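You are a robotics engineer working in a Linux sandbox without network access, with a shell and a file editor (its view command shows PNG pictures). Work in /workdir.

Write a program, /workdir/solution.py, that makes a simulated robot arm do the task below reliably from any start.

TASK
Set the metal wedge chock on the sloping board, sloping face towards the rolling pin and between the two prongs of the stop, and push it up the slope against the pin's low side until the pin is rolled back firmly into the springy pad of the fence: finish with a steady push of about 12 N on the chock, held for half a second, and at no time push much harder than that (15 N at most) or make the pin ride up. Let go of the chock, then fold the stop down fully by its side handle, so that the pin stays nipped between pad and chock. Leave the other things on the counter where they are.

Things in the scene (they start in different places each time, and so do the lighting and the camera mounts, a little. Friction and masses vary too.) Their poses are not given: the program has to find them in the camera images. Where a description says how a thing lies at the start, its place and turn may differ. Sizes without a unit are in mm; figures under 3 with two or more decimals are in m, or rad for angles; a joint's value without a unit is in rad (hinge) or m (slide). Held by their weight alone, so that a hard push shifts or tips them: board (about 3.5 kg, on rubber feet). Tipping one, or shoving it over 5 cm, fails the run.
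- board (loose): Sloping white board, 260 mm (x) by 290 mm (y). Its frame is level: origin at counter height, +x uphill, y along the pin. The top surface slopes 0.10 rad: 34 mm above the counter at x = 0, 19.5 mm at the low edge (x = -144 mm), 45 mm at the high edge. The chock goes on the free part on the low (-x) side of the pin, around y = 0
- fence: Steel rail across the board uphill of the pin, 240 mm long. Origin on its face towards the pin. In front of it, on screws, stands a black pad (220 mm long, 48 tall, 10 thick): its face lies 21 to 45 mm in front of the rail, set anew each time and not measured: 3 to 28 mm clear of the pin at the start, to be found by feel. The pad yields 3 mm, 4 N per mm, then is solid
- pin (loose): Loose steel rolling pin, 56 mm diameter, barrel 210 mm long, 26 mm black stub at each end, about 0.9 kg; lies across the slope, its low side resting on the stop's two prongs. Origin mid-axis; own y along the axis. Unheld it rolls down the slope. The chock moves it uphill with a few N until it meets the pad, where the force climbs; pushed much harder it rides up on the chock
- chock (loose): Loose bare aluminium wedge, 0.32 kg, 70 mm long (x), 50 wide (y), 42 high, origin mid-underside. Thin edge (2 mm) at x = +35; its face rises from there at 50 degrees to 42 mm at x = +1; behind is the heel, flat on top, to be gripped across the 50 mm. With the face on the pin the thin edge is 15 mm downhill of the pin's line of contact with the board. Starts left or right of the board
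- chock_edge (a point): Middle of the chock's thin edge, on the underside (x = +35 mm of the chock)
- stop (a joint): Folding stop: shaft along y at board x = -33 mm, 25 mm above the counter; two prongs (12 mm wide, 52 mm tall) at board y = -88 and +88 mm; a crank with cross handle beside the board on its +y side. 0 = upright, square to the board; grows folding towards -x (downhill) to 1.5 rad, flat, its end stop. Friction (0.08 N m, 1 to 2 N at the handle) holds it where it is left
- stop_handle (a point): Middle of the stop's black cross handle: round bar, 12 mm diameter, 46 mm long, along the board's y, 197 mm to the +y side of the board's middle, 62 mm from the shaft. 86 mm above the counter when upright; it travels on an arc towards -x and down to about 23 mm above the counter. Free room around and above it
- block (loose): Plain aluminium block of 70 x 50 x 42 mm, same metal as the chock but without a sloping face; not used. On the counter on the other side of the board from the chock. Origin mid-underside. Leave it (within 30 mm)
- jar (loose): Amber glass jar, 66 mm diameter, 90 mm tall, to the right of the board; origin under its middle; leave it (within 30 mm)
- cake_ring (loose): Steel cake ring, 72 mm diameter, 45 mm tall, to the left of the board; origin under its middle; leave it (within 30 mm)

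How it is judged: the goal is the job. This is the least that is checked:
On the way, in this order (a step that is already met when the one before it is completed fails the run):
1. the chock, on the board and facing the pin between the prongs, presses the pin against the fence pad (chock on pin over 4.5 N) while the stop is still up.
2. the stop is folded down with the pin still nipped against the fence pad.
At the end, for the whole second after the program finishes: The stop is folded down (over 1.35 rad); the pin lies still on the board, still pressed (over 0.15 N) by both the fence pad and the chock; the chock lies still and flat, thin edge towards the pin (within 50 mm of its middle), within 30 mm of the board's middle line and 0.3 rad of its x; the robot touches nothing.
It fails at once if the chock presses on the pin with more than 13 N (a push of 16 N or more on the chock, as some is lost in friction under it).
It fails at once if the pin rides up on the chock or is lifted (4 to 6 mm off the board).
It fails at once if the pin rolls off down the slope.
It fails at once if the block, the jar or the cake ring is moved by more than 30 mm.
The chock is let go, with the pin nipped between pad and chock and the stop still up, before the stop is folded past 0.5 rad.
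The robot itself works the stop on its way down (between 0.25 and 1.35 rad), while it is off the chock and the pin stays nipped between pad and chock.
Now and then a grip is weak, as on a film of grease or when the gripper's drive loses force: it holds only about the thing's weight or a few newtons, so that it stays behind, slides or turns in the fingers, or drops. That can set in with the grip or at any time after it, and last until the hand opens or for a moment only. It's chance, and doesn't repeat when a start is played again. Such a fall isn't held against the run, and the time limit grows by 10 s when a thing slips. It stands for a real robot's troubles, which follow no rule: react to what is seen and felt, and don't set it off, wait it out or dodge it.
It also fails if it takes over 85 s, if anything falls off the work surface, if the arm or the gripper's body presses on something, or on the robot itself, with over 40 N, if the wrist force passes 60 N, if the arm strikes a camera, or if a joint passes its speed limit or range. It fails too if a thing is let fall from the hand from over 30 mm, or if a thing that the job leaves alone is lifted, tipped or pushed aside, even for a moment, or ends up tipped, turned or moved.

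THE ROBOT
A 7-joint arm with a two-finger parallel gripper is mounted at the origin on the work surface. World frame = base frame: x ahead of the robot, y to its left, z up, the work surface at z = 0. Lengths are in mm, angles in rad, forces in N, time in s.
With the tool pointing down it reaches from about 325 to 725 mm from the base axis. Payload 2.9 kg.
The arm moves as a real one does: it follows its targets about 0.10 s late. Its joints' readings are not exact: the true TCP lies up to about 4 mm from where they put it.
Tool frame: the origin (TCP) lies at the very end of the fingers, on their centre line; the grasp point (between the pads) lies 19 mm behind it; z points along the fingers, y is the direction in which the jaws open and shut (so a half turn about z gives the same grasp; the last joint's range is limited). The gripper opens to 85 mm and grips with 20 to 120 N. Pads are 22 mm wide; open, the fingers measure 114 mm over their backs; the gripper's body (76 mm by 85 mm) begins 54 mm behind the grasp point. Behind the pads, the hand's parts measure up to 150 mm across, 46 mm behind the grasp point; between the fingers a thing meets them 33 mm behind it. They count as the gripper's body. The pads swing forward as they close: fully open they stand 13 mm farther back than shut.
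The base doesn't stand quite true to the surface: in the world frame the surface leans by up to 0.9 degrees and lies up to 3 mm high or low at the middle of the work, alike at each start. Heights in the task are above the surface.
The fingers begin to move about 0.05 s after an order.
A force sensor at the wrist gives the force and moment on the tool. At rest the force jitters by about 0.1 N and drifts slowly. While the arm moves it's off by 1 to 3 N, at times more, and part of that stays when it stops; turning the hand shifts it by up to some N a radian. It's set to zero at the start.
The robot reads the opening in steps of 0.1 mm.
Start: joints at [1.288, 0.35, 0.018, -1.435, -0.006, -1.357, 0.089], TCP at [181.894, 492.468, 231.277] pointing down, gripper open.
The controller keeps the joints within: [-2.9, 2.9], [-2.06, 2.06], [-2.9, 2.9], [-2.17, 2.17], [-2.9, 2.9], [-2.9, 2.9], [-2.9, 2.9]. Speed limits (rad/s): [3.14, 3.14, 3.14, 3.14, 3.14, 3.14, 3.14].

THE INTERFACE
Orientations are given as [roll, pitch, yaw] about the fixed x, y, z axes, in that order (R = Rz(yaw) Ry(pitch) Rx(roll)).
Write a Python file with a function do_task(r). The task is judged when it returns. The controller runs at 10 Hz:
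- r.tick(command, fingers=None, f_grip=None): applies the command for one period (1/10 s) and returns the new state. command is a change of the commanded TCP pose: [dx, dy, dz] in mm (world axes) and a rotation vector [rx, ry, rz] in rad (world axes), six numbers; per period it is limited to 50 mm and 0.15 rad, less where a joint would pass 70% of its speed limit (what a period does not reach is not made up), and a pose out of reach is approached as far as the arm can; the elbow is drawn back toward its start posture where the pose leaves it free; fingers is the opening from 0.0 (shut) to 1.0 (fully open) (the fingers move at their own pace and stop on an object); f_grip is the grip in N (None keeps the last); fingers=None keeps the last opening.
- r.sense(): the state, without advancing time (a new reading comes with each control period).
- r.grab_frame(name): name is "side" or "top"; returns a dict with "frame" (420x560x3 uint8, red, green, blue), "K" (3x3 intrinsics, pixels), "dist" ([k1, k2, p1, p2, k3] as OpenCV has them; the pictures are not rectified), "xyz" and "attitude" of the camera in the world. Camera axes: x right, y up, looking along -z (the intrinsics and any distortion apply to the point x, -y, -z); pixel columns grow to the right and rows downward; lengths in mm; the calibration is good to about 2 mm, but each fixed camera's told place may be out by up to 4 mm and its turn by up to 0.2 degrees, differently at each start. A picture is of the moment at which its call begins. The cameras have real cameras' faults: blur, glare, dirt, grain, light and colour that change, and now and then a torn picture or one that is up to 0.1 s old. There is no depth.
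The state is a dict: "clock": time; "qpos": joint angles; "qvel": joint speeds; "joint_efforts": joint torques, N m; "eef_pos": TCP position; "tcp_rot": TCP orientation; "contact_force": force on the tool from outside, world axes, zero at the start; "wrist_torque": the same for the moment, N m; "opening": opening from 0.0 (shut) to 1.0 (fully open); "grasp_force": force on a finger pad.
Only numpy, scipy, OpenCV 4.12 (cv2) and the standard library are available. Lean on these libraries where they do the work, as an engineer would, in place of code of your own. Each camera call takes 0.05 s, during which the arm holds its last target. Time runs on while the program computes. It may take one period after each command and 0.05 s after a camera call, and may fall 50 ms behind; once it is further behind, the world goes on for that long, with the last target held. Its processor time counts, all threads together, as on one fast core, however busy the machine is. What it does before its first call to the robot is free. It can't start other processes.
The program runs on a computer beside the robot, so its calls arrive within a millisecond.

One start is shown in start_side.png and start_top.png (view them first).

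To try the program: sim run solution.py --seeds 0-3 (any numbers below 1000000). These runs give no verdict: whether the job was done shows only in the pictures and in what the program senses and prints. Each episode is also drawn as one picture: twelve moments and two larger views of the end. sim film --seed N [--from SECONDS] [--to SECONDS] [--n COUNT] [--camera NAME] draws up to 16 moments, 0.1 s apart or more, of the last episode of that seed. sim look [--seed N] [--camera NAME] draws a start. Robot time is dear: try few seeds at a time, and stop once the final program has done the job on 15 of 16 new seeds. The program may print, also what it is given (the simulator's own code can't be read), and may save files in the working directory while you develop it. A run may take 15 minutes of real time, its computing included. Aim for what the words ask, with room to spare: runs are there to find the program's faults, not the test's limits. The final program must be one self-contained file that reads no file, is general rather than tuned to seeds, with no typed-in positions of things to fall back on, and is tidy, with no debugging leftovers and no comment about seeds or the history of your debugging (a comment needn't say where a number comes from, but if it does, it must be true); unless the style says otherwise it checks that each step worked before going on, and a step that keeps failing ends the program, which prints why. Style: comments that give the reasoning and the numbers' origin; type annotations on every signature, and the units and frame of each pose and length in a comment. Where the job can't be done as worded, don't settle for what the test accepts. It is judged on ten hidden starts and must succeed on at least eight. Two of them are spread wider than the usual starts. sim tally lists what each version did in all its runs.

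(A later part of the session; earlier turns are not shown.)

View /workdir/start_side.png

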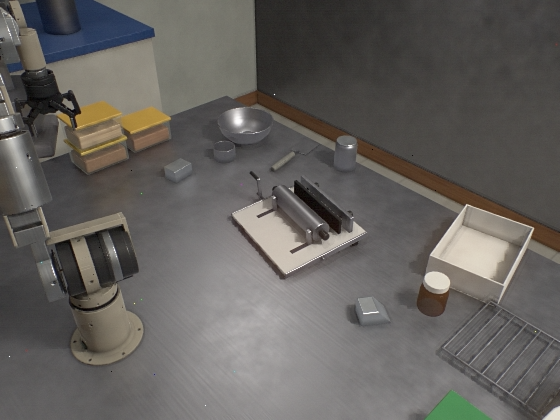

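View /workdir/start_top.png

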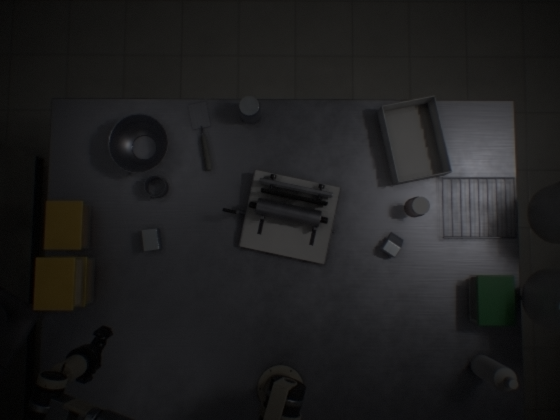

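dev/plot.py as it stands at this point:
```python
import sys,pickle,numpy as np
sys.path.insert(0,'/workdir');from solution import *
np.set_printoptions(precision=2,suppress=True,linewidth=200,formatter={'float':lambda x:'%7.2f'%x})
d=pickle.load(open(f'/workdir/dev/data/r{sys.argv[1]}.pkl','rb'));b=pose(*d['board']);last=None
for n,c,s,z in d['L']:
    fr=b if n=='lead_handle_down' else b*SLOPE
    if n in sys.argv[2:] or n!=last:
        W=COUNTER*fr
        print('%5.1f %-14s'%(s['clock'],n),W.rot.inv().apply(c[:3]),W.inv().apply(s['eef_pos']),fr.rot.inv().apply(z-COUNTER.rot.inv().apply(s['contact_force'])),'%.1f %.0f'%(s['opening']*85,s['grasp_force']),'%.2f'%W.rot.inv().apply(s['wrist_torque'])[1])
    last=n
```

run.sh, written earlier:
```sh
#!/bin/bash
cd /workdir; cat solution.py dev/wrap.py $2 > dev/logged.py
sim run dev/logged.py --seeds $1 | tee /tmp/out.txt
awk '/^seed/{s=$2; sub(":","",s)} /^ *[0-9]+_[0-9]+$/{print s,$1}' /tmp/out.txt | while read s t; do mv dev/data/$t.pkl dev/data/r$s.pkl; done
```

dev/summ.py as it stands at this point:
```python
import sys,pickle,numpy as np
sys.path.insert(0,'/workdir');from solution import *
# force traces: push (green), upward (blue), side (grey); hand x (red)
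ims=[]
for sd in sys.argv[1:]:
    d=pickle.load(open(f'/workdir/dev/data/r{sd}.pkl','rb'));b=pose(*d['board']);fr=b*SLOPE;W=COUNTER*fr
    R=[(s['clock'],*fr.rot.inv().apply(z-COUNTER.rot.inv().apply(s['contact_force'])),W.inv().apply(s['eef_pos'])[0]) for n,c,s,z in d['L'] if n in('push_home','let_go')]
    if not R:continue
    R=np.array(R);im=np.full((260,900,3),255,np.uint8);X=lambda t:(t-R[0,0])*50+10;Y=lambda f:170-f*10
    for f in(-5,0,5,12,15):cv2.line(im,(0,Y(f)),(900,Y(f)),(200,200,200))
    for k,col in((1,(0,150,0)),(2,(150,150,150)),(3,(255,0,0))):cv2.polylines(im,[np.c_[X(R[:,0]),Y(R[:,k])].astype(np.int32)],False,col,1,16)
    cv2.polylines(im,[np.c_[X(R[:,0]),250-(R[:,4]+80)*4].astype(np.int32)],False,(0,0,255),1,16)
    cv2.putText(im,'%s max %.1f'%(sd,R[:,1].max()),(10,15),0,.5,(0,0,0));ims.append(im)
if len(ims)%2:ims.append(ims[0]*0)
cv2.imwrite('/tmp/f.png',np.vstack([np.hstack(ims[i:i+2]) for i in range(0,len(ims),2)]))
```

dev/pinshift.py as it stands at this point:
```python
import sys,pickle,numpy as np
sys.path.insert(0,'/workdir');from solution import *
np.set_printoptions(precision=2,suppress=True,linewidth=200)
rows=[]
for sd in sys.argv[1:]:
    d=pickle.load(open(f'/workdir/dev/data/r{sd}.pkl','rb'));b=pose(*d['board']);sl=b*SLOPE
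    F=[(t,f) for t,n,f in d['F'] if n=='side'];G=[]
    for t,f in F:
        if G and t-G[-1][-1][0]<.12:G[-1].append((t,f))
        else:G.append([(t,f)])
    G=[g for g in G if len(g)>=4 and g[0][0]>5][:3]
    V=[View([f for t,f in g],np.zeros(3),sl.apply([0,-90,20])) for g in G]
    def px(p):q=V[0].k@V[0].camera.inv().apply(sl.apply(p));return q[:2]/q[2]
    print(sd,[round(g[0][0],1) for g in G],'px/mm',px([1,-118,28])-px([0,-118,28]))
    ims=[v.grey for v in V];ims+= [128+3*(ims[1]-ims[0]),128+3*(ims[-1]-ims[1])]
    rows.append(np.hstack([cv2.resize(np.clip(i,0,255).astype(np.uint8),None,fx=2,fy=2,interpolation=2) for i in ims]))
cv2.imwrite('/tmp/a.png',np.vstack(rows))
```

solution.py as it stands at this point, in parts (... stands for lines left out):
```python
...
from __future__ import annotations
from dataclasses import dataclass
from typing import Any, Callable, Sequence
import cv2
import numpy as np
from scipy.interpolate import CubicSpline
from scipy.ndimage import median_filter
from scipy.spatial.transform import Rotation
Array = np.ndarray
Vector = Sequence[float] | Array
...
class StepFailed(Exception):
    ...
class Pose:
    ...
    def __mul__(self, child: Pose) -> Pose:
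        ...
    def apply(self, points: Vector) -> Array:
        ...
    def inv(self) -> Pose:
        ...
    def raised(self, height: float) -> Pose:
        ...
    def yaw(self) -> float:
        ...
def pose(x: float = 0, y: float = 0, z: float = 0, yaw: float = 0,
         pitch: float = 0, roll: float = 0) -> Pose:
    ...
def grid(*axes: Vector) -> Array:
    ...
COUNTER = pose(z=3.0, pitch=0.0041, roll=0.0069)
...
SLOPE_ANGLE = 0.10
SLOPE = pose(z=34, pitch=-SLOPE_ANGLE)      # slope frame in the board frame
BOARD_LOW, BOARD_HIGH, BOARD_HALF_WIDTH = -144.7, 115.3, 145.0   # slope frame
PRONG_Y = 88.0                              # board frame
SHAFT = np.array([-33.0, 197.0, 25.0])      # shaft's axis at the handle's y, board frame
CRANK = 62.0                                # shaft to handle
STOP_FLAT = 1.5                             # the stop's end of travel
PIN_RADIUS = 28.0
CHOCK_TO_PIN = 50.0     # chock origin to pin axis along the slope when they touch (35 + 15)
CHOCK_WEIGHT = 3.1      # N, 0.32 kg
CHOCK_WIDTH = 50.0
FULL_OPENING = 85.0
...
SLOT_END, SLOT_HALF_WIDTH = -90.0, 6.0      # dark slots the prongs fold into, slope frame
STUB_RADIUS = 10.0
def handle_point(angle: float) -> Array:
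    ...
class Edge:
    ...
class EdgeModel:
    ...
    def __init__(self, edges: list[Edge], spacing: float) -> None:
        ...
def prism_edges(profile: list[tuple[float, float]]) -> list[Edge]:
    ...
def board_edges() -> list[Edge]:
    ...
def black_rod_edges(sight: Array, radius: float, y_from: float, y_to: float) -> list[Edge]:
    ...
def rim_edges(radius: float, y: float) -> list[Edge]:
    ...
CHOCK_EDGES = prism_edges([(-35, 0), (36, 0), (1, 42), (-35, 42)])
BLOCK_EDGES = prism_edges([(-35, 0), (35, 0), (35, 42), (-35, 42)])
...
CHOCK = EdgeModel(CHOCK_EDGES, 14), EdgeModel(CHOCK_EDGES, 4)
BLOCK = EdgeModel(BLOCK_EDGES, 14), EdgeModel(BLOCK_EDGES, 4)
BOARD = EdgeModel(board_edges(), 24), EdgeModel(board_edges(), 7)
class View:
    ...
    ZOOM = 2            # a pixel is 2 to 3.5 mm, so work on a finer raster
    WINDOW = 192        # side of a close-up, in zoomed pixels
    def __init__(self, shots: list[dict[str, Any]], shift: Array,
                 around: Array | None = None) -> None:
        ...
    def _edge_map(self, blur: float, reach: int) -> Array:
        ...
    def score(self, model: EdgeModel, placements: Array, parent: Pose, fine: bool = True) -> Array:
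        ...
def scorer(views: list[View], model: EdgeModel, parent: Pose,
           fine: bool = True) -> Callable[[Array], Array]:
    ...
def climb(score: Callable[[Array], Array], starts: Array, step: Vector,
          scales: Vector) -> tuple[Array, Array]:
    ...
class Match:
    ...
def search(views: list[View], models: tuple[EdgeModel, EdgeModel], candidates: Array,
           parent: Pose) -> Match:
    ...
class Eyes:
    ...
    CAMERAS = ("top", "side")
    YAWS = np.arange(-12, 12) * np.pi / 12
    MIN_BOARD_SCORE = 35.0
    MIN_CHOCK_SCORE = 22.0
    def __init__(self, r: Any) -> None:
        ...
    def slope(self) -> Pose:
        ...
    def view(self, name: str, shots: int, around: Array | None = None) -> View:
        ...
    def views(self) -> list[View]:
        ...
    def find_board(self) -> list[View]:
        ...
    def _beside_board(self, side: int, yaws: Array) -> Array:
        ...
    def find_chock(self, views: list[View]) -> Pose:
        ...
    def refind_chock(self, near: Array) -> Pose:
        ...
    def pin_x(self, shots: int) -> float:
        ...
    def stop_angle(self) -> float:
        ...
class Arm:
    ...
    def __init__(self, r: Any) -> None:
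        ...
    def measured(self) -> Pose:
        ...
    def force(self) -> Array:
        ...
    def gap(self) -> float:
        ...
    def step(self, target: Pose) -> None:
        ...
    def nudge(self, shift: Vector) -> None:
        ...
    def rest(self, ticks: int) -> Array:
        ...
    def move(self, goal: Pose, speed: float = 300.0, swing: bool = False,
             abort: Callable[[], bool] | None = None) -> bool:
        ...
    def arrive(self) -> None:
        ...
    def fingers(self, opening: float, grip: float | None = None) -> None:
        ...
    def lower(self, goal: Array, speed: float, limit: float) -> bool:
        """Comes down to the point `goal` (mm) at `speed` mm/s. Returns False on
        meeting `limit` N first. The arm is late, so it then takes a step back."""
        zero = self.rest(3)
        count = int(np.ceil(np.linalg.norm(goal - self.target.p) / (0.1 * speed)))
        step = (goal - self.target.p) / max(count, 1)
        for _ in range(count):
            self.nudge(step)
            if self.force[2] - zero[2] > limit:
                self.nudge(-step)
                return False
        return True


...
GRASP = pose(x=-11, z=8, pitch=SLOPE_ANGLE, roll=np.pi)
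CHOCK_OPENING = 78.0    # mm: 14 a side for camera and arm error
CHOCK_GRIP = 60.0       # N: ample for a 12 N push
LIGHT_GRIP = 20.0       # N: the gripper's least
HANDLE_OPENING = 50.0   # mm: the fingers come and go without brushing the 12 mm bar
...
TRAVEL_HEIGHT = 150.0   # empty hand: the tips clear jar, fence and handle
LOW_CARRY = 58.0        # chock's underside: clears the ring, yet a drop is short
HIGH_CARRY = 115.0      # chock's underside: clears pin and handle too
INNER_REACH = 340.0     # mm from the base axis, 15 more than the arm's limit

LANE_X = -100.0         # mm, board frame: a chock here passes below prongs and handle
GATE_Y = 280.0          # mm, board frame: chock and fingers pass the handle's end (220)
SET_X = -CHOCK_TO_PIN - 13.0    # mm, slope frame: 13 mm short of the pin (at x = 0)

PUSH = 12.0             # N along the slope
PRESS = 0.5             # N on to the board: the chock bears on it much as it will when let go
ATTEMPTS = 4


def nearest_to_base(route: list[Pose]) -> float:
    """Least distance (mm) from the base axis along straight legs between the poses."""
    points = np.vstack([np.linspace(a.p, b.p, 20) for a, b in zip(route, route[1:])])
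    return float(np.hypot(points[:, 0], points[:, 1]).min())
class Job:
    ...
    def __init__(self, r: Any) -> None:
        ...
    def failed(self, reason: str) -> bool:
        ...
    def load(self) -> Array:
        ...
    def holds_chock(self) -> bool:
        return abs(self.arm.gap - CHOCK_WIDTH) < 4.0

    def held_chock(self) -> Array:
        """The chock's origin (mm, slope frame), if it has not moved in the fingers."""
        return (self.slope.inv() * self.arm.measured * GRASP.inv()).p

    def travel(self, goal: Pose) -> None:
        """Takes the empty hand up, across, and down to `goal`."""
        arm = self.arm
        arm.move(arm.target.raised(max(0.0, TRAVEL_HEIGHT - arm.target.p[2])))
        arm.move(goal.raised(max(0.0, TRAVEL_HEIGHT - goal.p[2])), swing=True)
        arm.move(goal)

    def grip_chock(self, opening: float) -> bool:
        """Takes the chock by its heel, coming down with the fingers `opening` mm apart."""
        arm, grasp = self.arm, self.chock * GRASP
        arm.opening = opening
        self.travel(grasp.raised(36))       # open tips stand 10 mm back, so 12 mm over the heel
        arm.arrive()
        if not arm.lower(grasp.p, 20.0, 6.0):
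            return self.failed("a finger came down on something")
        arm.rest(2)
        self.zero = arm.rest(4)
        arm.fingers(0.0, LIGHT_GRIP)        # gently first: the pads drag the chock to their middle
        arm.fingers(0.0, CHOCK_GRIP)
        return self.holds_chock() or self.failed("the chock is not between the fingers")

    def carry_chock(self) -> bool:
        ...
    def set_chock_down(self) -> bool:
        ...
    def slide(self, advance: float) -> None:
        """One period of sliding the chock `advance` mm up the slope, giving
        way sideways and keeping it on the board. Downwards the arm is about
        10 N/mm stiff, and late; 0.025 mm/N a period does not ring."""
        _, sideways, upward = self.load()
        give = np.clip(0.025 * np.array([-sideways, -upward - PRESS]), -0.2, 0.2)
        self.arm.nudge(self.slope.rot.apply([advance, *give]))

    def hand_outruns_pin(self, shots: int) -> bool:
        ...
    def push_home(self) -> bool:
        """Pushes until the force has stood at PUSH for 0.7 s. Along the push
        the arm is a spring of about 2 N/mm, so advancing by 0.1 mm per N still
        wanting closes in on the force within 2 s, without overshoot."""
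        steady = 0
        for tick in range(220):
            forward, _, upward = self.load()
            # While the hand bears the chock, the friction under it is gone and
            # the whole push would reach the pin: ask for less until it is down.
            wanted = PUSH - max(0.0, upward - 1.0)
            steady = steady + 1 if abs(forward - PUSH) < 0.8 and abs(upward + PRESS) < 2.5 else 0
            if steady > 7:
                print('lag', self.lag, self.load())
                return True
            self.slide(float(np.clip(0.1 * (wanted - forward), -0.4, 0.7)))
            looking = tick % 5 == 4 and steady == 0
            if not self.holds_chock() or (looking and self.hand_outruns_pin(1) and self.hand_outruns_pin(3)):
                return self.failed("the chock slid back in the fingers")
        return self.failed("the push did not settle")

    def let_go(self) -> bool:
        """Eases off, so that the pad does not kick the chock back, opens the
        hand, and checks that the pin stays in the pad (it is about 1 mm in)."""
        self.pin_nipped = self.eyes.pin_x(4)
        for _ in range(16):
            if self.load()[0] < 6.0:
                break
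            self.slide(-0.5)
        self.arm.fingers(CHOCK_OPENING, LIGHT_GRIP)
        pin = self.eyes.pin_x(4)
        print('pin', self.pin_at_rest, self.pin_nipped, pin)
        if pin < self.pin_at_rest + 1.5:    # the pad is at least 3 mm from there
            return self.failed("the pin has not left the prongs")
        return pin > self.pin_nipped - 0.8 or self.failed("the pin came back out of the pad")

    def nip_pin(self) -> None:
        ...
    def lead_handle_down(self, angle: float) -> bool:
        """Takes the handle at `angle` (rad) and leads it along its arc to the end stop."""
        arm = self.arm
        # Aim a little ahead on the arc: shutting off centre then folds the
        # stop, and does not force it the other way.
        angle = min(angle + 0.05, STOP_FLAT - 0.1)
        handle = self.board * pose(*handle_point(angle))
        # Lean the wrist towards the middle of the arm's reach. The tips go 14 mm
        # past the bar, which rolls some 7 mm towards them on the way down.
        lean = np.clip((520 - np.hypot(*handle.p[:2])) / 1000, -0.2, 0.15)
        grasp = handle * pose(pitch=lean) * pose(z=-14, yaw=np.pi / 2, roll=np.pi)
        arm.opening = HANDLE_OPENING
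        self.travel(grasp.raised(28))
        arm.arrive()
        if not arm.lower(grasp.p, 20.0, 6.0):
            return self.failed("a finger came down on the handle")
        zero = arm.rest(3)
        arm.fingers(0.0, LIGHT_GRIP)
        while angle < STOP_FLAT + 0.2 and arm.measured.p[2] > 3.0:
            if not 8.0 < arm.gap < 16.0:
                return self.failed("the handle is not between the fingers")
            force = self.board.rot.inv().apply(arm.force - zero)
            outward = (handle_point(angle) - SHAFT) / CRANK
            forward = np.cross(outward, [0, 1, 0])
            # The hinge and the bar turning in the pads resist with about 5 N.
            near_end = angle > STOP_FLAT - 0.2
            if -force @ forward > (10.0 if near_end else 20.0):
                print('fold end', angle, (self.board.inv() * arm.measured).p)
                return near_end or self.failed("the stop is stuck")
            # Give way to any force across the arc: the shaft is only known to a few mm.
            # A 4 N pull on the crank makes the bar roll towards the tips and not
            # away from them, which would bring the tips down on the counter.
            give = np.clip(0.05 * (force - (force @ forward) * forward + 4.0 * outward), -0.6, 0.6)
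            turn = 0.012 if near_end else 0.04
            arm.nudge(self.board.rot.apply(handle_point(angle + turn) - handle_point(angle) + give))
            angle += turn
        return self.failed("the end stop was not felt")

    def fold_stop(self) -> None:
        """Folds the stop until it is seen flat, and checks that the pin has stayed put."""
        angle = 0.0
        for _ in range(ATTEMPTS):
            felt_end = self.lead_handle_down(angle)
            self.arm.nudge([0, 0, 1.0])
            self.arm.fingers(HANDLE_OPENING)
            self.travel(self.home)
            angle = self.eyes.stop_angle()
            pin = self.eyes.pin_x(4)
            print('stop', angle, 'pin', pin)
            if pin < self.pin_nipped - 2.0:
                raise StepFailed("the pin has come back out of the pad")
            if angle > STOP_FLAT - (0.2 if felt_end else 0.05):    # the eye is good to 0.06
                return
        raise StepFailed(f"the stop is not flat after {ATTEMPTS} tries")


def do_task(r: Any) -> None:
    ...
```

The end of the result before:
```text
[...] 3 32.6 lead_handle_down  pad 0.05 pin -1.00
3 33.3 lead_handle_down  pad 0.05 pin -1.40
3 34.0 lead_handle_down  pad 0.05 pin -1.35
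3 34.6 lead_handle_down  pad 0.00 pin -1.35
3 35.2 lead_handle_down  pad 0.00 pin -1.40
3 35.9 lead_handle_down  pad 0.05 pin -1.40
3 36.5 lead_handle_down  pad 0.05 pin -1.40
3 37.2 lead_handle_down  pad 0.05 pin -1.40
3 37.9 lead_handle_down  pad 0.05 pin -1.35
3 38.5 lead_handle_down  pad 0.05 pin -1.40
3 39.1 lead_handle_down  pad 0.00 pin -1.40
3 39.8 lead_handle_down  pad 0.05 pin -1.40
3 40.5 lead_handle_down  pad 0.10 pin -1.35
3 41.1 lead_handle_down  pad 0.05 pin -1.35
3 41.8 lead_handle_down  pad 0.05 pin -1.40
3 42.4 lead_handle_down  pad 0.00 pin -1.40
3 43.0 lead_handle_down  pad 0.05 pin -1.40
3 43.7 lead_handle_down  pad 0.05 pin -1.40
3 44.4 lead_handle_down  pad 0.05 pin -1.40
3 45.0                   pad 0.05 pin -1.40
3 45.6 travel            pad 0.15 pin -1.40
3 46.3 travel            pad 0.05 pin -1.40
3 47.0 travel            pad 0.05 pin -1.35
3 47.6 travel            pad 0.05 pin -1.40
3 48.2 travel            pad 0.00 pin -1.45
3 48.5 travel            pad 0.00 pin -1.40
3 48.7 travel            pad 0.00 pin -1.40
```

```bash
cd /workdir; python3 dev/plot.py 3 lg lead_handle_down | awk '$1>30 && $1<33.6'; python3 dev/plot.py 0 lg lead_handle_down | awk '$1>26 && $1<29.3'; python3 - <<'E'
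import pickle,cv2,numpy as np
from solution import *
rows=[]
for sd,a,z in((3,31.7,33.4),(0,27.8,29.7)):
    d=pickle.load(open(f'dev/data/r{sd}.pkl','rb'));sl=pose(*d['board'])*SLOPE;ims=[];last=0
    for t,n,f in d['F']:
        if a<t<z and t-last>.19:
            last=t;g=View([f],np.zeros(3),sl.apply([-25,0,40])).grey[30:160,30:160];im=cv2.resize(cv2.normalize(g**.7,None,0,255,32).astype(np.uint8),None,fx=3.7,fy=3.7,interpolation=2);cv2.putText(im,'%.1f'%t,(5,20),0,.7,255);ims.append(im)
    rows.append(np.hstack(ims[:4]))
cv2.imwrite('/tmp/a.png',np.vstack(rows))
E
```

View /tmp/a.png

```text
 30.6 lg             [  -0.50    0.02    0.04] [ -33.06   -1.40    8.83] [  11.57   -0.81   -2.30] 48.9 64 2.06
 30.7 lg             [  -0.50    0.02    0.04] [ -33.06   -1.40    8.83] [  11.40   -0.91   -2.09] 48.9 64 2.06
 30.8 lg             [  -0.50    0.02    0.04] [ -33.06   -1.40    8.83] [  11.39   -1.06   -1.98] 48.9 64 2.06
 30.9 lg             [  -0.50    0.03    0.04] [ -33.06   -1.40    8.83] [  11.46   -1.02   -2.17] 48.9 64 2.07
 31.0 lg             [  -0.50    0.03    0.04] [ -33.06   -1.40    8.83] [  11.33   -0.88   -1.93] 48.9 64 2.06
 31.1 lg             [  -0.50    0.02    0.04] [ -33.07   -1.40    8.83] [  11.68   -0.82   -2.00] 48.9 64 2.07
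 31.2 lg             [  -0.50    0.02    0.04] [ -33.05   -1.40    8.85] [  11.46   -1.05   -0.92] 48.9 64 2.02
 31.4 lg             [  -0.50    0.03    0.01] [ -32.97   -1.39    8.88] [   7.66   -0.30    3.00] 48.9 64 1.39
 31.4 lg             [  -0.50    0.01   -0.09] [ -32.99   -1.39    8.84] [   6.40   -0.17    3.53] 48.9 64 1.22
 31.6 lg             [  -0.50    0.00   -0.10] [ -33.00   -1.39    8.79] [   5.64   -0.71    3.94] 48.9 64 1.07
 31.6 lg             [   0.00    0.00    0.00] [ -29.80   -1.83    9.15] [  -0.20   -0.87   -2.42] 54.8 0 -0.01
 31.8 lg             [   0.00    0.00    0.00] [ -29.20   -1.59   10.53] [  -0.78    0.37    0.12] 69.0 0 -0.02
 31.9 lg             [   0.00    0.00    0.00] [ -30.41   -0.29   11.18] [  -0.30   -0.69    0.45] 77.9 0 0.00
 32.0 lg             [   0.00    0.00    0.00] [ -31.12   -0.33   11.35] [  -0.33   -0.07    0.14] 77.9 0 -0.01
 32.3 lead_handle_down [  -0.00    0.00    3.26] [ -32.72   -0.27   42.67] [  -0.60   -0.23    0.01] 72.3 0 -0.02
 32.4 lead_handle_down [  -0.00    0.00    9.37] [ -34.70    0.22   45.62] [   0.02    0.29    0.53] 58.2 0 0.00
 32.5 lead_handle_down [  -0.00    0.00   14.36] [ -37.25    0.32   54.08] [  -0.18    0.93    2.10] 50.1 1 0.01
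 32.6 lead_handle_down [  -0.00    0.00   17.62] [ -36.27    0.32   68.78] [  -0.51    1.69    0.49] 49.9 0 -0.01
 32.8 lead_handle_down [  -0.00    0.00   18.75] [ -34.73    1.31   88.43] [  -0.38   -0.87    0.84] 49.9 0 -0.02
 32.9 lead_handle_down [  -0.00    0.00   17.62] [ -34.56    1.11  104.89] [   0.41   -0.76   -0.31] 49.9 0 -0.02
 33.0 lead_handle_down [  -0.00    0.00   14.36] [ -34.19    1.05  122.01] [   0.06    1.54   -0.43] 49.9 0 0.01
 33.0 lead_handle_down [  -0.00    0.00    9.37] [ -34.09    0.96  136.02] [  -0.64    0.71   -0.61] 49.9 0 -0.00
 33.1 lead_handle_down [  -0.00    0.00    3.26] [ -33.91    0.82  145.28] [   0.29    0.29   -0.38] 49.9 0 -0.01
 33.2 lead_handle_down [   0.20    1.19    0.00] [ -33.87    0.71  148.99] [  -0.46   -0.34   -0.29] 49.9 0 -0.01
 33.4 lead_handle_down [   0.57    3.53   -0.00] [ -33.93    0.87  149.65] [  -0.35    0.63   -0.10] 49.9 0 0.01
 33.5 lead_handle_down [   0.87    5.80    0.00] [ -33.36    3.16  149.62] [   0.43    0.54   -1.14] 49.9 0 -0.00
 26.2 lg             [  -0.50    0.00    0.03] [ -49.30    0.43    9.46] [  11.95   -0.13   -1.78] 49.1 63 1.98
 26.3 lg             [  -0.50    0.00    0.03] [ -49.29    0.43    9.46] [  11.78    0.01   -1.82] 49.1 63 1.98
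 26.4 lg             [  -0.50   -0.00    0.03] [ -49.30    0.43    9.46] [  11.67   -0.08   -1.81] 49.1 63 1.98
 26.5 lg             [  -0.50    0.00    0.03] [ -49.29    0.43    9.46] [  11.96   -0.18   -1.87] 49.1 63 1.98
 26.6 lg             [  -0.50    0.00    0.03] [ -49.30    0.43    9.46] [  11.76   -0.10   -1.73] 49.1 63 1.98
 26.7 lg             [  -0.50    0.00    0.03] [ -49.29    0.43    9.46] [  11.64   -0.15   -1.81] 49.1 63 1.98
 26.9 lg             [  -0.50    0.00    0.03] [ -49.37    0.42    9.39] [   9.99   -0.08   -2.40] 49.1 63 1.57
 27.0 lg             [  -0.50    0.00    0.05] [ -49.43    0.42    9.30] [   9.27   -0.45   -4.54] 49.1 63 1.42
 27.1 lg             [  -0.50    0.01    0.10] [ -49.50    0.41    9.18] [   8.74   -0.56   -7.21] 49.1 63 1.36
 27.2 lg             [  -0.50    0.01    0.17] [ -49.50    0.41    9.17] [   7.75   -0.53   -5.80] 49.1 63 1.16
 27.3 lg             [  -0.50    0.01    0.13] [ -49.52    0.40    9.15] [   6.43   -0.81   -4.47] 49.1 63 0.93
 27.4 lg             [  -0.50    0.02    0.10] [ -49.53    0.40    9.14] [   5.07   -0.67   -2.77] 49.1 63 0.73
 27.5 lg             [   0.00    0.00    0.00] [ -48.06    0.31    8.86] [  -0.72   -1.07   -0.18] 55.0 0 -0.16
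 27.6 lg             [   0.00    0.00    0.00] [ -47.41    0.33    9.62] [   0.05   -0.34   -0.14] 69.1 0 -0.13
 27.7 lg             [   0.00    0.00    0.00] [ -48.43    0.53   10.13] [  -0.00   -0.13    0.33] 77.9 0 -0.14
 27.8 lg             [   0.00    0.00    0.00] [ -49.06    0.88   10.53] [  -0.20   -0.02   -0.05] 77.9 0 -0.13
 28.1 lead_handle_down [  -0.00    0.00    3.34] [ -50.49    0.66   40.45] [   0.21    0.03    0.19] 72.3 0 -0.12
 28.2 lead_handle_down [  -0.00    0.00    9.60] [ -52.33    0.40   43.48] [   0.59   -0.44    0.68] 58.2 0 -0.15
 28.4 lead_handle_down [  -0.00    0.00   14.72] [ -54.97    0.12   53.34] [   0.53   -0.69    2.35] 50.1 1 -0.14
 28.5 lead_handle_down [   0.00   -0.00   18.05] [ -53.76    0.22   67.81] [   0.34    0.94    1.00] 49.9 0 -0.15
 28.6 lead_handle_down [  -0.00    0.00   19.21] [ -53.12    0.28   86.11] [  -0.64    0.67    0.67] 49.9 0 -0.15
 28.7 lead_handle_down [  -0.00    0.00   18.05] [ -53.00    0.22  105.12] [  -0.71    0.21   -0.37] 49.9 0 -0.16
 28.8 lead_handle_down [  -0.00    0.00   14.72] [ -52.91   -0.09  122.88] [   0.24    1.17   -0.09] 49.9 0 -0.14
 28.9 lead_handle_down [  -0.00   -0.00    9.60] [ -52.86    0.28  137.22] [   0.74    0.39   -0.39] 49.9 0 -0.14
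 29.0 lead_handle_down [  -0.00    0.00    3.34] [ -52.54    1.00  147.41] [  -0.49   -0.42   -0.56] 49.9 0 -0.14
 29.1 lead_handle_down [   0.25    1.13   -0.00] [ -52.40    1.10  149.64] [  -0.72    0.13   -0.35] 49.9 0 -0.15
 29.2 lead_handle_down [   0.74    3.38   -0.00] [ -51.90    2.05  150.09] [  -0.68    0.77    0.41] 49.9 0 -0.14
<stdin>:8: RuntimeWarning: invalid value encountered in power
<stdin>:8: RuntimeWarning: invalid value encountered in cast
```

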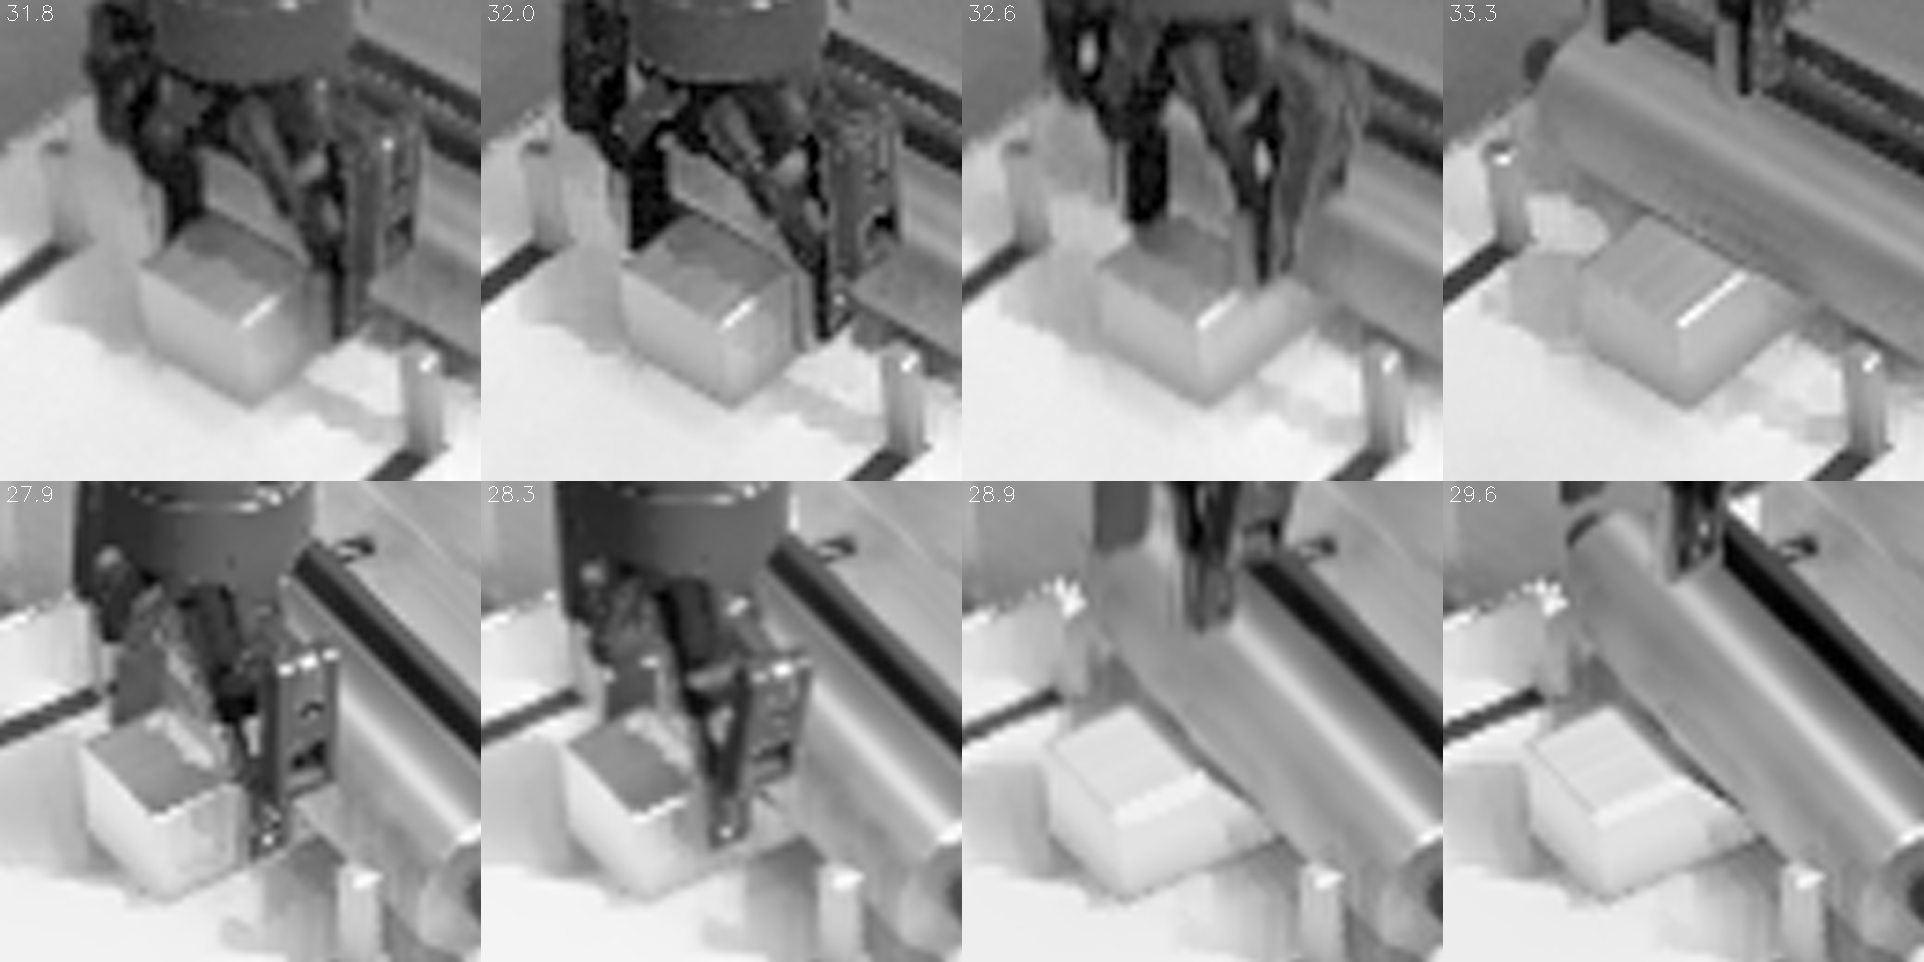

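```bash
cd /workdir; python3 - <<'E'
s=open('solution.py').read()
s=s.replace("""        pin = self.eyes.pin_x(4)
        print('pin',""","""        self.rise()
        pin = self.eyes.pin_x(4)
        print('pin',""")
s=s.replace('''    def travel(self, goal: Pose) -> None:
        """Takes the empty hand up, across, and down to `goal`."""
        arm = self.arm
        arm.move(arm.target.raised(max(0.0, TRAVEL_HEIGHT - arm.target.p[2])))
''','''    def rise(self) -> None:
        self.arm.move(self.arm.target.raised(max(0.0, TRAVEL_HEIGHT - self.arm.target.p[2])))

    def travel(self, goal: Pose, opening: float = FULL_OPENING) -> None:
        """Takes the empty hand up, across, and down to `goal`. The fingers go
        to `opening` (mm) only once they are clear of what they let go."""
        arm = self.arm
        self.rise()
        arm.opening = opening
''')
s=s.replace("""        arm.opening = opening
        self.travel(grasp.raised(36))       #""","""        self.travel(grasp.raised(36), opening)      #""")
s=s.replace("""        arm.opening = HANDLE_OPENING
        self.travel(grasp.raised(28))""","""        self.travel(grasp.raised(28), HANDLE_OPENING)""")
s=s.replace("self.nudge(-step)","self.nudge(-2 * step)").replace("so it then takes a step back","so it then backs off a little")
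s=s.replace("PRESS = 0.5             # N on to the board: the chock bears on it much as it will when let go\n","")
s=s.replace("np.array([-sideways, -upward - PRESS]), -0.2, 0.2)","np.array([-sideways, -upward]), -0.2, 0.2)").replace("0.025","0.03").replace("abs(upward + PRESS) < 2.5","abs(upward) < 2.0")
s=s.replace("way sideways and keeping it on the board. Downwards the arm is about","way so that it just rests on the board. Downwards the arm is about")
open('solution.py','w').write(s)
E
cat > dev/course.py <<'E'
import sys,pickle,numpy as np
sys.path.insert(0,'/workdir');from solution import *
from scipy.ndimage import gaussian_filter1d as gf
for sd in sys.argv[1:]:
    d=pickle.load(open(f'/workdir/dev/data/r{sd}.pkl','rb'));b=pose(*d['board']);sl=b*SLOPE
    T=[s['clock'] for n,c,s,z in d['L'] if n=='let_go']
    if not T:print(sd,'no push');continue
    t0=[t for a,t in zip([0]+T,T) if t-a>3][-1]-.5
    def groups(cam):
        G=[]
        for t,n,f in d['F']:
            if n!=cam:continue
            if G and t-G[-1][-1][0]<.12:G[-1].append((t,f))
            else:G.append([(t,f)])
        return [g for g in G if len(g)>=3]
    xs=np.arange(0,120,.05)
    def prof(g,ys):
        v=View([f for t,f in g],np.zeros(3));q=v.camera.inv().apply(sl.apply(grid(xs,ys,[49])))@v.k.T;u=(q[:,:2]/q[:,2:]).astype(np.float32).reshape(len(xs),len(ys),2)
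        return gf(cv2.remap(v.grey,u[...,0],u[...,1],cv2.INTER_CUBIC).mean(1),10,order=1)
    def shift(g,ref,lo,hi):
        c=[np.corrcoef(g[lo+k:hi+k],ref[lo:hi])[0,1] for k in range(-60,60)];return (np.argmax(c)-60)*.05,max(c)
    G=groups('side');ys=np.arange(-100,-40,1.);g0=prof(G[0],ys);P=[prof(g,ys) for g in G if g[0][0]>t0]
    pin=int(np.argmin(P[0][350:1200]))+350
    print(sd,'pad side',' '.join('%.2f(%.2f)'%shift(g,g0,pin+150,pin+460) for g in P),'| pin',' '.join('%.2f'%shift(g,P[0],pin-60,pin+60)[0] for g in P[1:]),end=' ')
    G=groups('top');ys=np.arange(-70,70,1.);a,z=prof(G[0],ys),prof(G[-1],ys);i=pin+200+np.argmax(a[pin+200:pin+560])
    print('| pad top %.2f(%.2f)'%shift(z,a,i-70,i+70))
E
dev/run.sh 0,3,4,5,6,7; python3 dev/course.py 0 3 4 5 6 7;python3 dev/summ.py 0 3 4 5 6 7
```

View /tmp/f.png

```text
seed 0: ran (44.41 s, 1.46 s of it while the program computed)
  peaks (forces smoothed over 0.04 s; joint_speed as a share of its limit): {'wrist_N': 14.29, 'joint_speed': 0.29}
  printed:
    touch [-62.34582692   0.19131192   1.01632414]
    lag 0.6762876526325279 [11.94440713  0.08710691  0.17705057]
    pin 1.5 10.56 10.56
    fold end 1.5220000000000007 [-97.10299737 195.92741407  14.49645333]
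    stop 1.4600000000000002 pin 10.5
    Done: the pin is nipped and the stop is folded.
    1799219052253_5911
seed 3: ran (49.45 s, 1.55 s of it while the program computed)
  peaks (forces smoothed over 0.04 s; joint_speed as a share of its limit): {'wrist_N': 17.57, 'joint_speed': 0.38}
  printed:
    touch [-63.17408786  -2.05822864   0.37597187]
    lag 0.781039449914708 [11.36185871 -0.41036212 -0.26496463]
    pin 0.69 27.310000000000002 27.0
    fold end 1.4620000000000006 [-94.22550151 197.08019288  16.50426033]
    stop 1.4400000000000002 pin 26.88
    Done: the pin is nipped and the stop is folded.
    1799219058019_4860
seed 4: ran (61.7 s, 2.1 s of it while the program computed)
  peaks (forces smoothed over 0.04 s; joint_speed as a share of its limit): {'wrist_N': 12.79, 'joint_speed': 0.28}
  printed:
    11.4 s: the chock slipped out of the fingers.
    refound [  -4.76689477 -463.06534894  -33.6924264 ] 0.14857663729701337
    touch [-62.54658385   0.16236678   0.67520227]
    lag -2.060823028953008 [11.47963537  0.4819322  -0.50116961]
    pin 1.0 14.38 15.12
    fold end 1.4740000000000006 [-93.55995505 195.67115898  16.91265219]
    stop 1.4400000000000002 pin 14.13
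    Done: the pin is nipped and the stop is folded.
    1799219089404_5785
seed 5: ran (49.98 s, 1.52 s of it while the program computed)
  peaks (forces smoothed over 0.04 s; joint_speed as a share of its limit): {'wrist_N': 14.59, 'joint_speed': 0.3}
  printed:
    touch [-61.74320387   0.10946379   0.23370101]
    lag -2.574962548628619 [11.78695367  0.37100848 -0.4952712 ]
    pin 5.68 33.19 33.12
    fold end 1.4620000000000006 [-92.88541767 196.1414534   16.85477754]
    stop 1.3800000000000003 pin 33.12
    Done: the pin is nipped and the stop is folded.
    1799219058332_6101
seed 6: ran (42.55 s, 1.1 s of it while the program computed)
  peaks (forces smoothed over 0.04 s; joint_speed as a share of its limit): {'wrist_N': 15.29, 'joint_speed': 0.33}
  printed:
    touch [-62.22204644   0.28048547   2.07989836]
    lag 2.5630547817095426 [11.60449809  0.10037785 -0.30364788]
    pin 0.81 8.25 8.31
    fold end 1.6060000000000008 [-97.58297894 196.2220075    9.12397031]
    stop 1.4800000000000002 pin 7.75
    Done: the pin is nipped and the stop is folded.
    1799219114591_6197
seed 7: ran (47.54 s, 0.99 s of it while the program computed)
  peaks (forces smoothed over 0.04 s; joint_speed as a share of its limit): {'wrist_N': 13.2, 'joint_speed': 0.39}
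  printed:
    touch [-6.25814934e+01 -5.24287272e-02  1.04488447e+00]
    lag -2.7366826014643877 [11.80115639  0.09746704 -0.81736869]
    pin 2.88 27.06 27.0
    fold end 1.5100000000000007 [-94.62555493 195.64731822  15.52342831]
    stop 1.4600000000000002 pin 27.0
    Done: the pin is nipped and the stop is folded.
    1799219125664_6355
seed 0 drawn, picture: /workdir/pics/film_39_0.png
seed 3 drawn, picture: /workdir/pics/film_39_3.png
seed 4 drawn, picture: /workdir/pics/film_39_4.png
seed 5 drawn, picture: /workdir/pics/film_39_5.png
seed 6 drawn, picture: /workdir/pics/film_39_6.png
seed 7 drawn, picture: /workdir/pics/film_39_7.png
6 run
0 pad side 1.35(0.98) 0.55(0.99) 0.55(1.00) | pin 0.05 -0.05 | pad top 0.45(1.00)
3 pad side 0.70(0.99) 0.60(0.98) 0.55(0.99) | pin -0.35 -0.40 | pad top 0.70(1.00)
4 pad side 0.20(0.97) 0.10(0.95) -0.05(0.99) | pin -0.15 -0.20 | pad top 0.70(1.00)
5 pad side 0.55(1.00) 0.50(0.99) 0.50(0.99) | pin -0.05 -0.05 | pad top 0.00(1.00)
6 pad side 0.85(1.00) 0.80(0.99) 0.75(1.00) | pin -0.05 -0.10 | pad top 0.85(1.00)
7 pad side 1.15(1.00) 1.10(0.99) 1.05(0.99) | pin -0.15 -0.25 | pad top -0.10(1.00)
```

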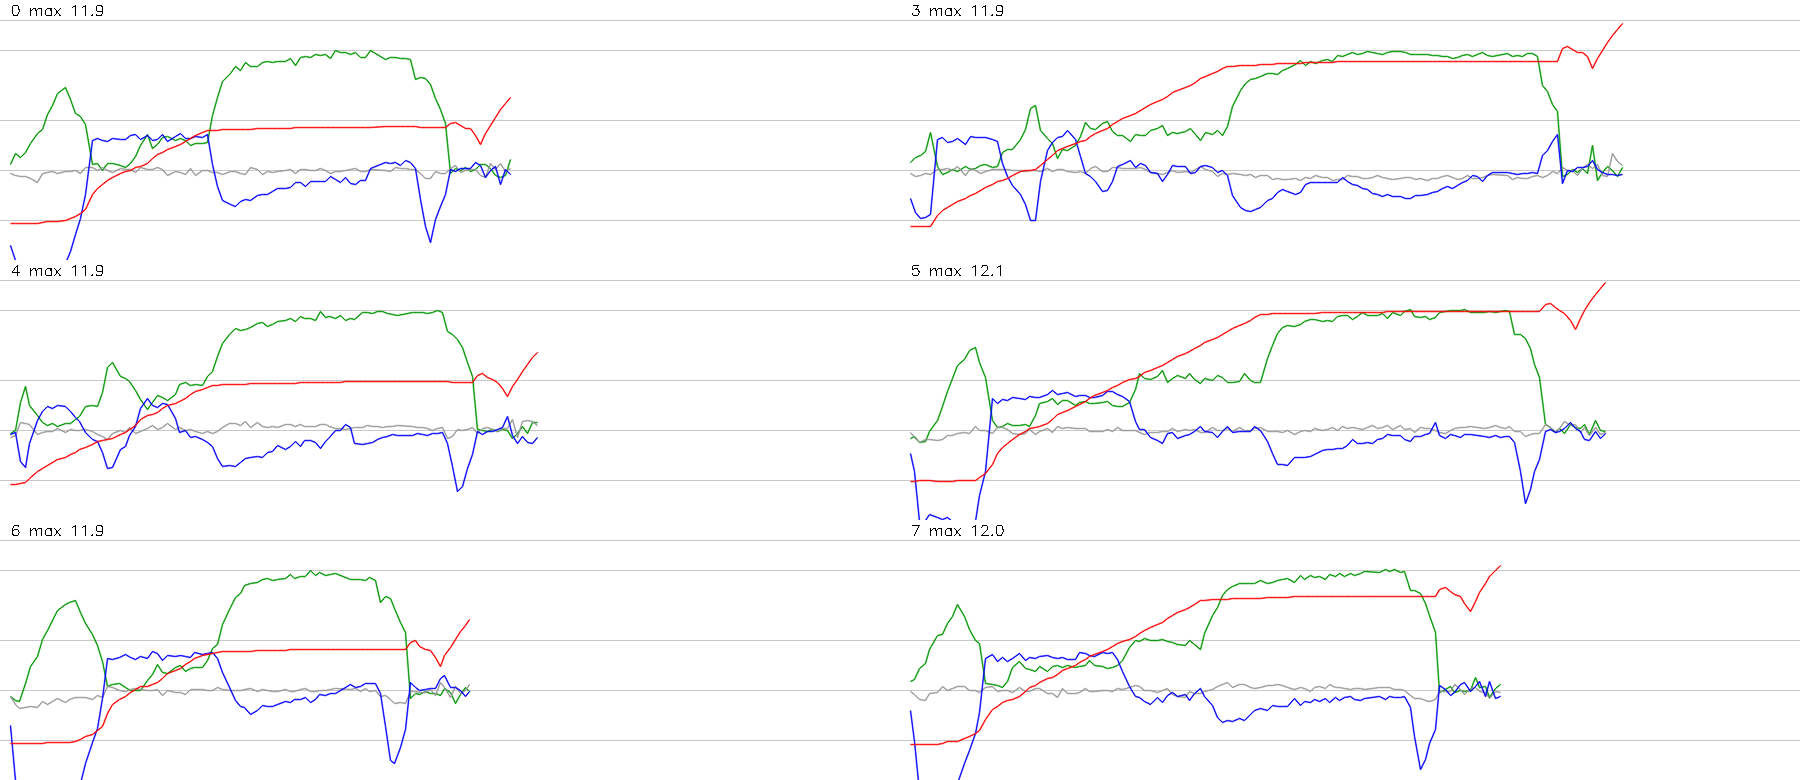

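```bash
cd /workdir; python3 - <<'E'
s=open('solution.py').read()
s=s.replace("""            # While the hand bears the chock, the friction under it is gone and
            # the whole push would reach the pin: ask for less until it is down.
            wanted = PUSH - max(0.0, upward - 1.0)
""","""            # Ask for less while the hand bears the chock (the whole push would
            # reach the pin) or pins it to the board (it would stick, then jump).
            wanted = PUSH - max(0.0, upward - 1.0, -upward - 4.0)
""")
s=s.replace("self.pin_nipped - 0.8","self.pin_nipped - 1.0")
open('solution.py','w').write(s)
E
python3 dev/plot.py 4 carry_chock | awk '$1>9 && $1<12.5'; sim film --seed 4 --from 9.8 --to 12.6 --n 8
cat > dev/inj1.py <<'E'

_sl=Job.slide;_n=[0]
def slide(self,a):
    _n[0]+=1
    if _n[0]==40:self.arm.opening=52.0;print('INJECT loose grip',self.held_chock())
    _sl(self,a)
Job.slide=slide
E
cat > dev/inj2.py <<'E'

_cc=Job.carry_chock;_n=[0]
def cc(self):
    _n[0]+=1
    if _n[0]>1:return _cc(self)
    y=np.sign(self.board.inv().apply(self.chock.p)[1])*150
    self.arm.move(self.chock.raised(40)*GRASP)
    self.arm.move(self.board*pose(-105,y*1.8,40,yaw=.1)*GRASP,200.)
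    self.arm.move(self.board*pose(-105,y,29,yaw=.1)*GRASP,200.);self.arm.arrive();self.arm.fingers(85.,20.)
    return self.failed('INJECT left on the edge')
Job.carry_chock=cc
E
dev/run.sh 8 dev/inj1.py; dev/run.sh 12,13 dev/inj2.py; ls -t pics | head -5
```

```text
 11.0 carry_chock    [   0.29    0.00    2.86] [ -14.48 -462.19  -23.40] [   0.28   -1.67    0.37] 49.6 6 0.01
 11.1 carry_chock    [   0.80    0.00    8.01] [ -14.13 -462.46  -19.94] [   0.25   -1.37    0.38] 49.6 6 -0.04
 11.2 carry_chock    [   1.16    0.00   11.57] [ -15.52 -462.79  -12.12] [   0.72   -0.16    0.71] 49.6 4 -0.03
 11.3 carry_chock    [   1.29   -0.00   12.84] [ -13.51 -462.67   -0.03] [   0.91    0.59    1.64] 49.5 6 -0.07
 11.4 carry_chock    [   1.16    0.00   11.57] [ -10.90 -462.89   13.36] [   0.14   -0.23    0.51] 41.0 0 -0.06
 11.5                [   0.00    0.00    0.00] [  -8.91 -463.52   23.72] [  -0.01   -0.51   -0.56] 39.1 0 -0.06
 12.1 travel         [   0.36    0.00    3.59] [  -9.42 -462.58   25.16] [   0.14   -0.13    0.32] 85.0 0 -0.04
picture: /workdir/pics/part_0_4.png
seed 8: ran (62.63 s, 1.88 s of it while the program computed)
  peaks (forces smoothed over 0.04 s; joint_speed as a share of its limit): {'wrist_N': 17.8, 'joint_speed': 0.41}
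  printed:
    touch [-62.60686375  -0.091858     1.98585638]
    INJECT loose grip [-37.01910933  -1.05158126   1.9592078 ]
    24.3 s: the chock slid back in the fingers.
    refound [-4.14155676e+01 -4.29193508e+00 -3.55271368e-15] 0.04199282629639727
    lag -1.8388464370022284 [11.7220427  -2.21198104 -1.83755538]
    pin 3.06 11.690000000000001 11.5
    fold end 1.4500000000000006 [-94.97610244 195.99875348  16.40312558]
    stop 1.4600000000000002 pin 11.309999999999999
    Done: the pin is nipped and the stop is folded.
    1799219262296_5298
seed 8 drawn, picture: /workdir/pics/film_40_8.png
1 run
seed 12: ran (29.63 s, 2.88 s of it while the program computed)
  peaks (forces smoothed over 0.04 s; joint_speed as a share of its limit): {'wrist_N': 12.08, 'joint_speed': 0.29}
  printed:
    13.5 s: INJECT left on the edge.
    refound [-105.26289749  196.91194539  -23.60919292] 0.13631436333970787
    24.1 s: the chock is not between the fingers.
    Stopped: the chock is not to be seen standing on its underside.
    1799219310306_5048
seed 13: ran (20.72 s, 1.48 s of it while the program computed)
  peaks (forces smoothed over 0.04 s; joint_speed as a share of its limit): {'wrist_N': 9.29, 'joint_speed': 0.24}
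  printed:
    14.6 s: INJECT left on the edge.
    Stopped: the chock is not to be seen standing on its underside.
    1799219295266_5858
seed 12 drawn, picture: /workdir/pics/film_42_12.png
seed 13 drawn, picture: /workdir/pics/film_42_13.png
2 run
film_42_13.png
film_42_12.png
film_40_8.png
part_0_4.png
film_39_7.png
```

View /workdir/pics/film_42_12.png

View /workdir/pics/film_42_13.png

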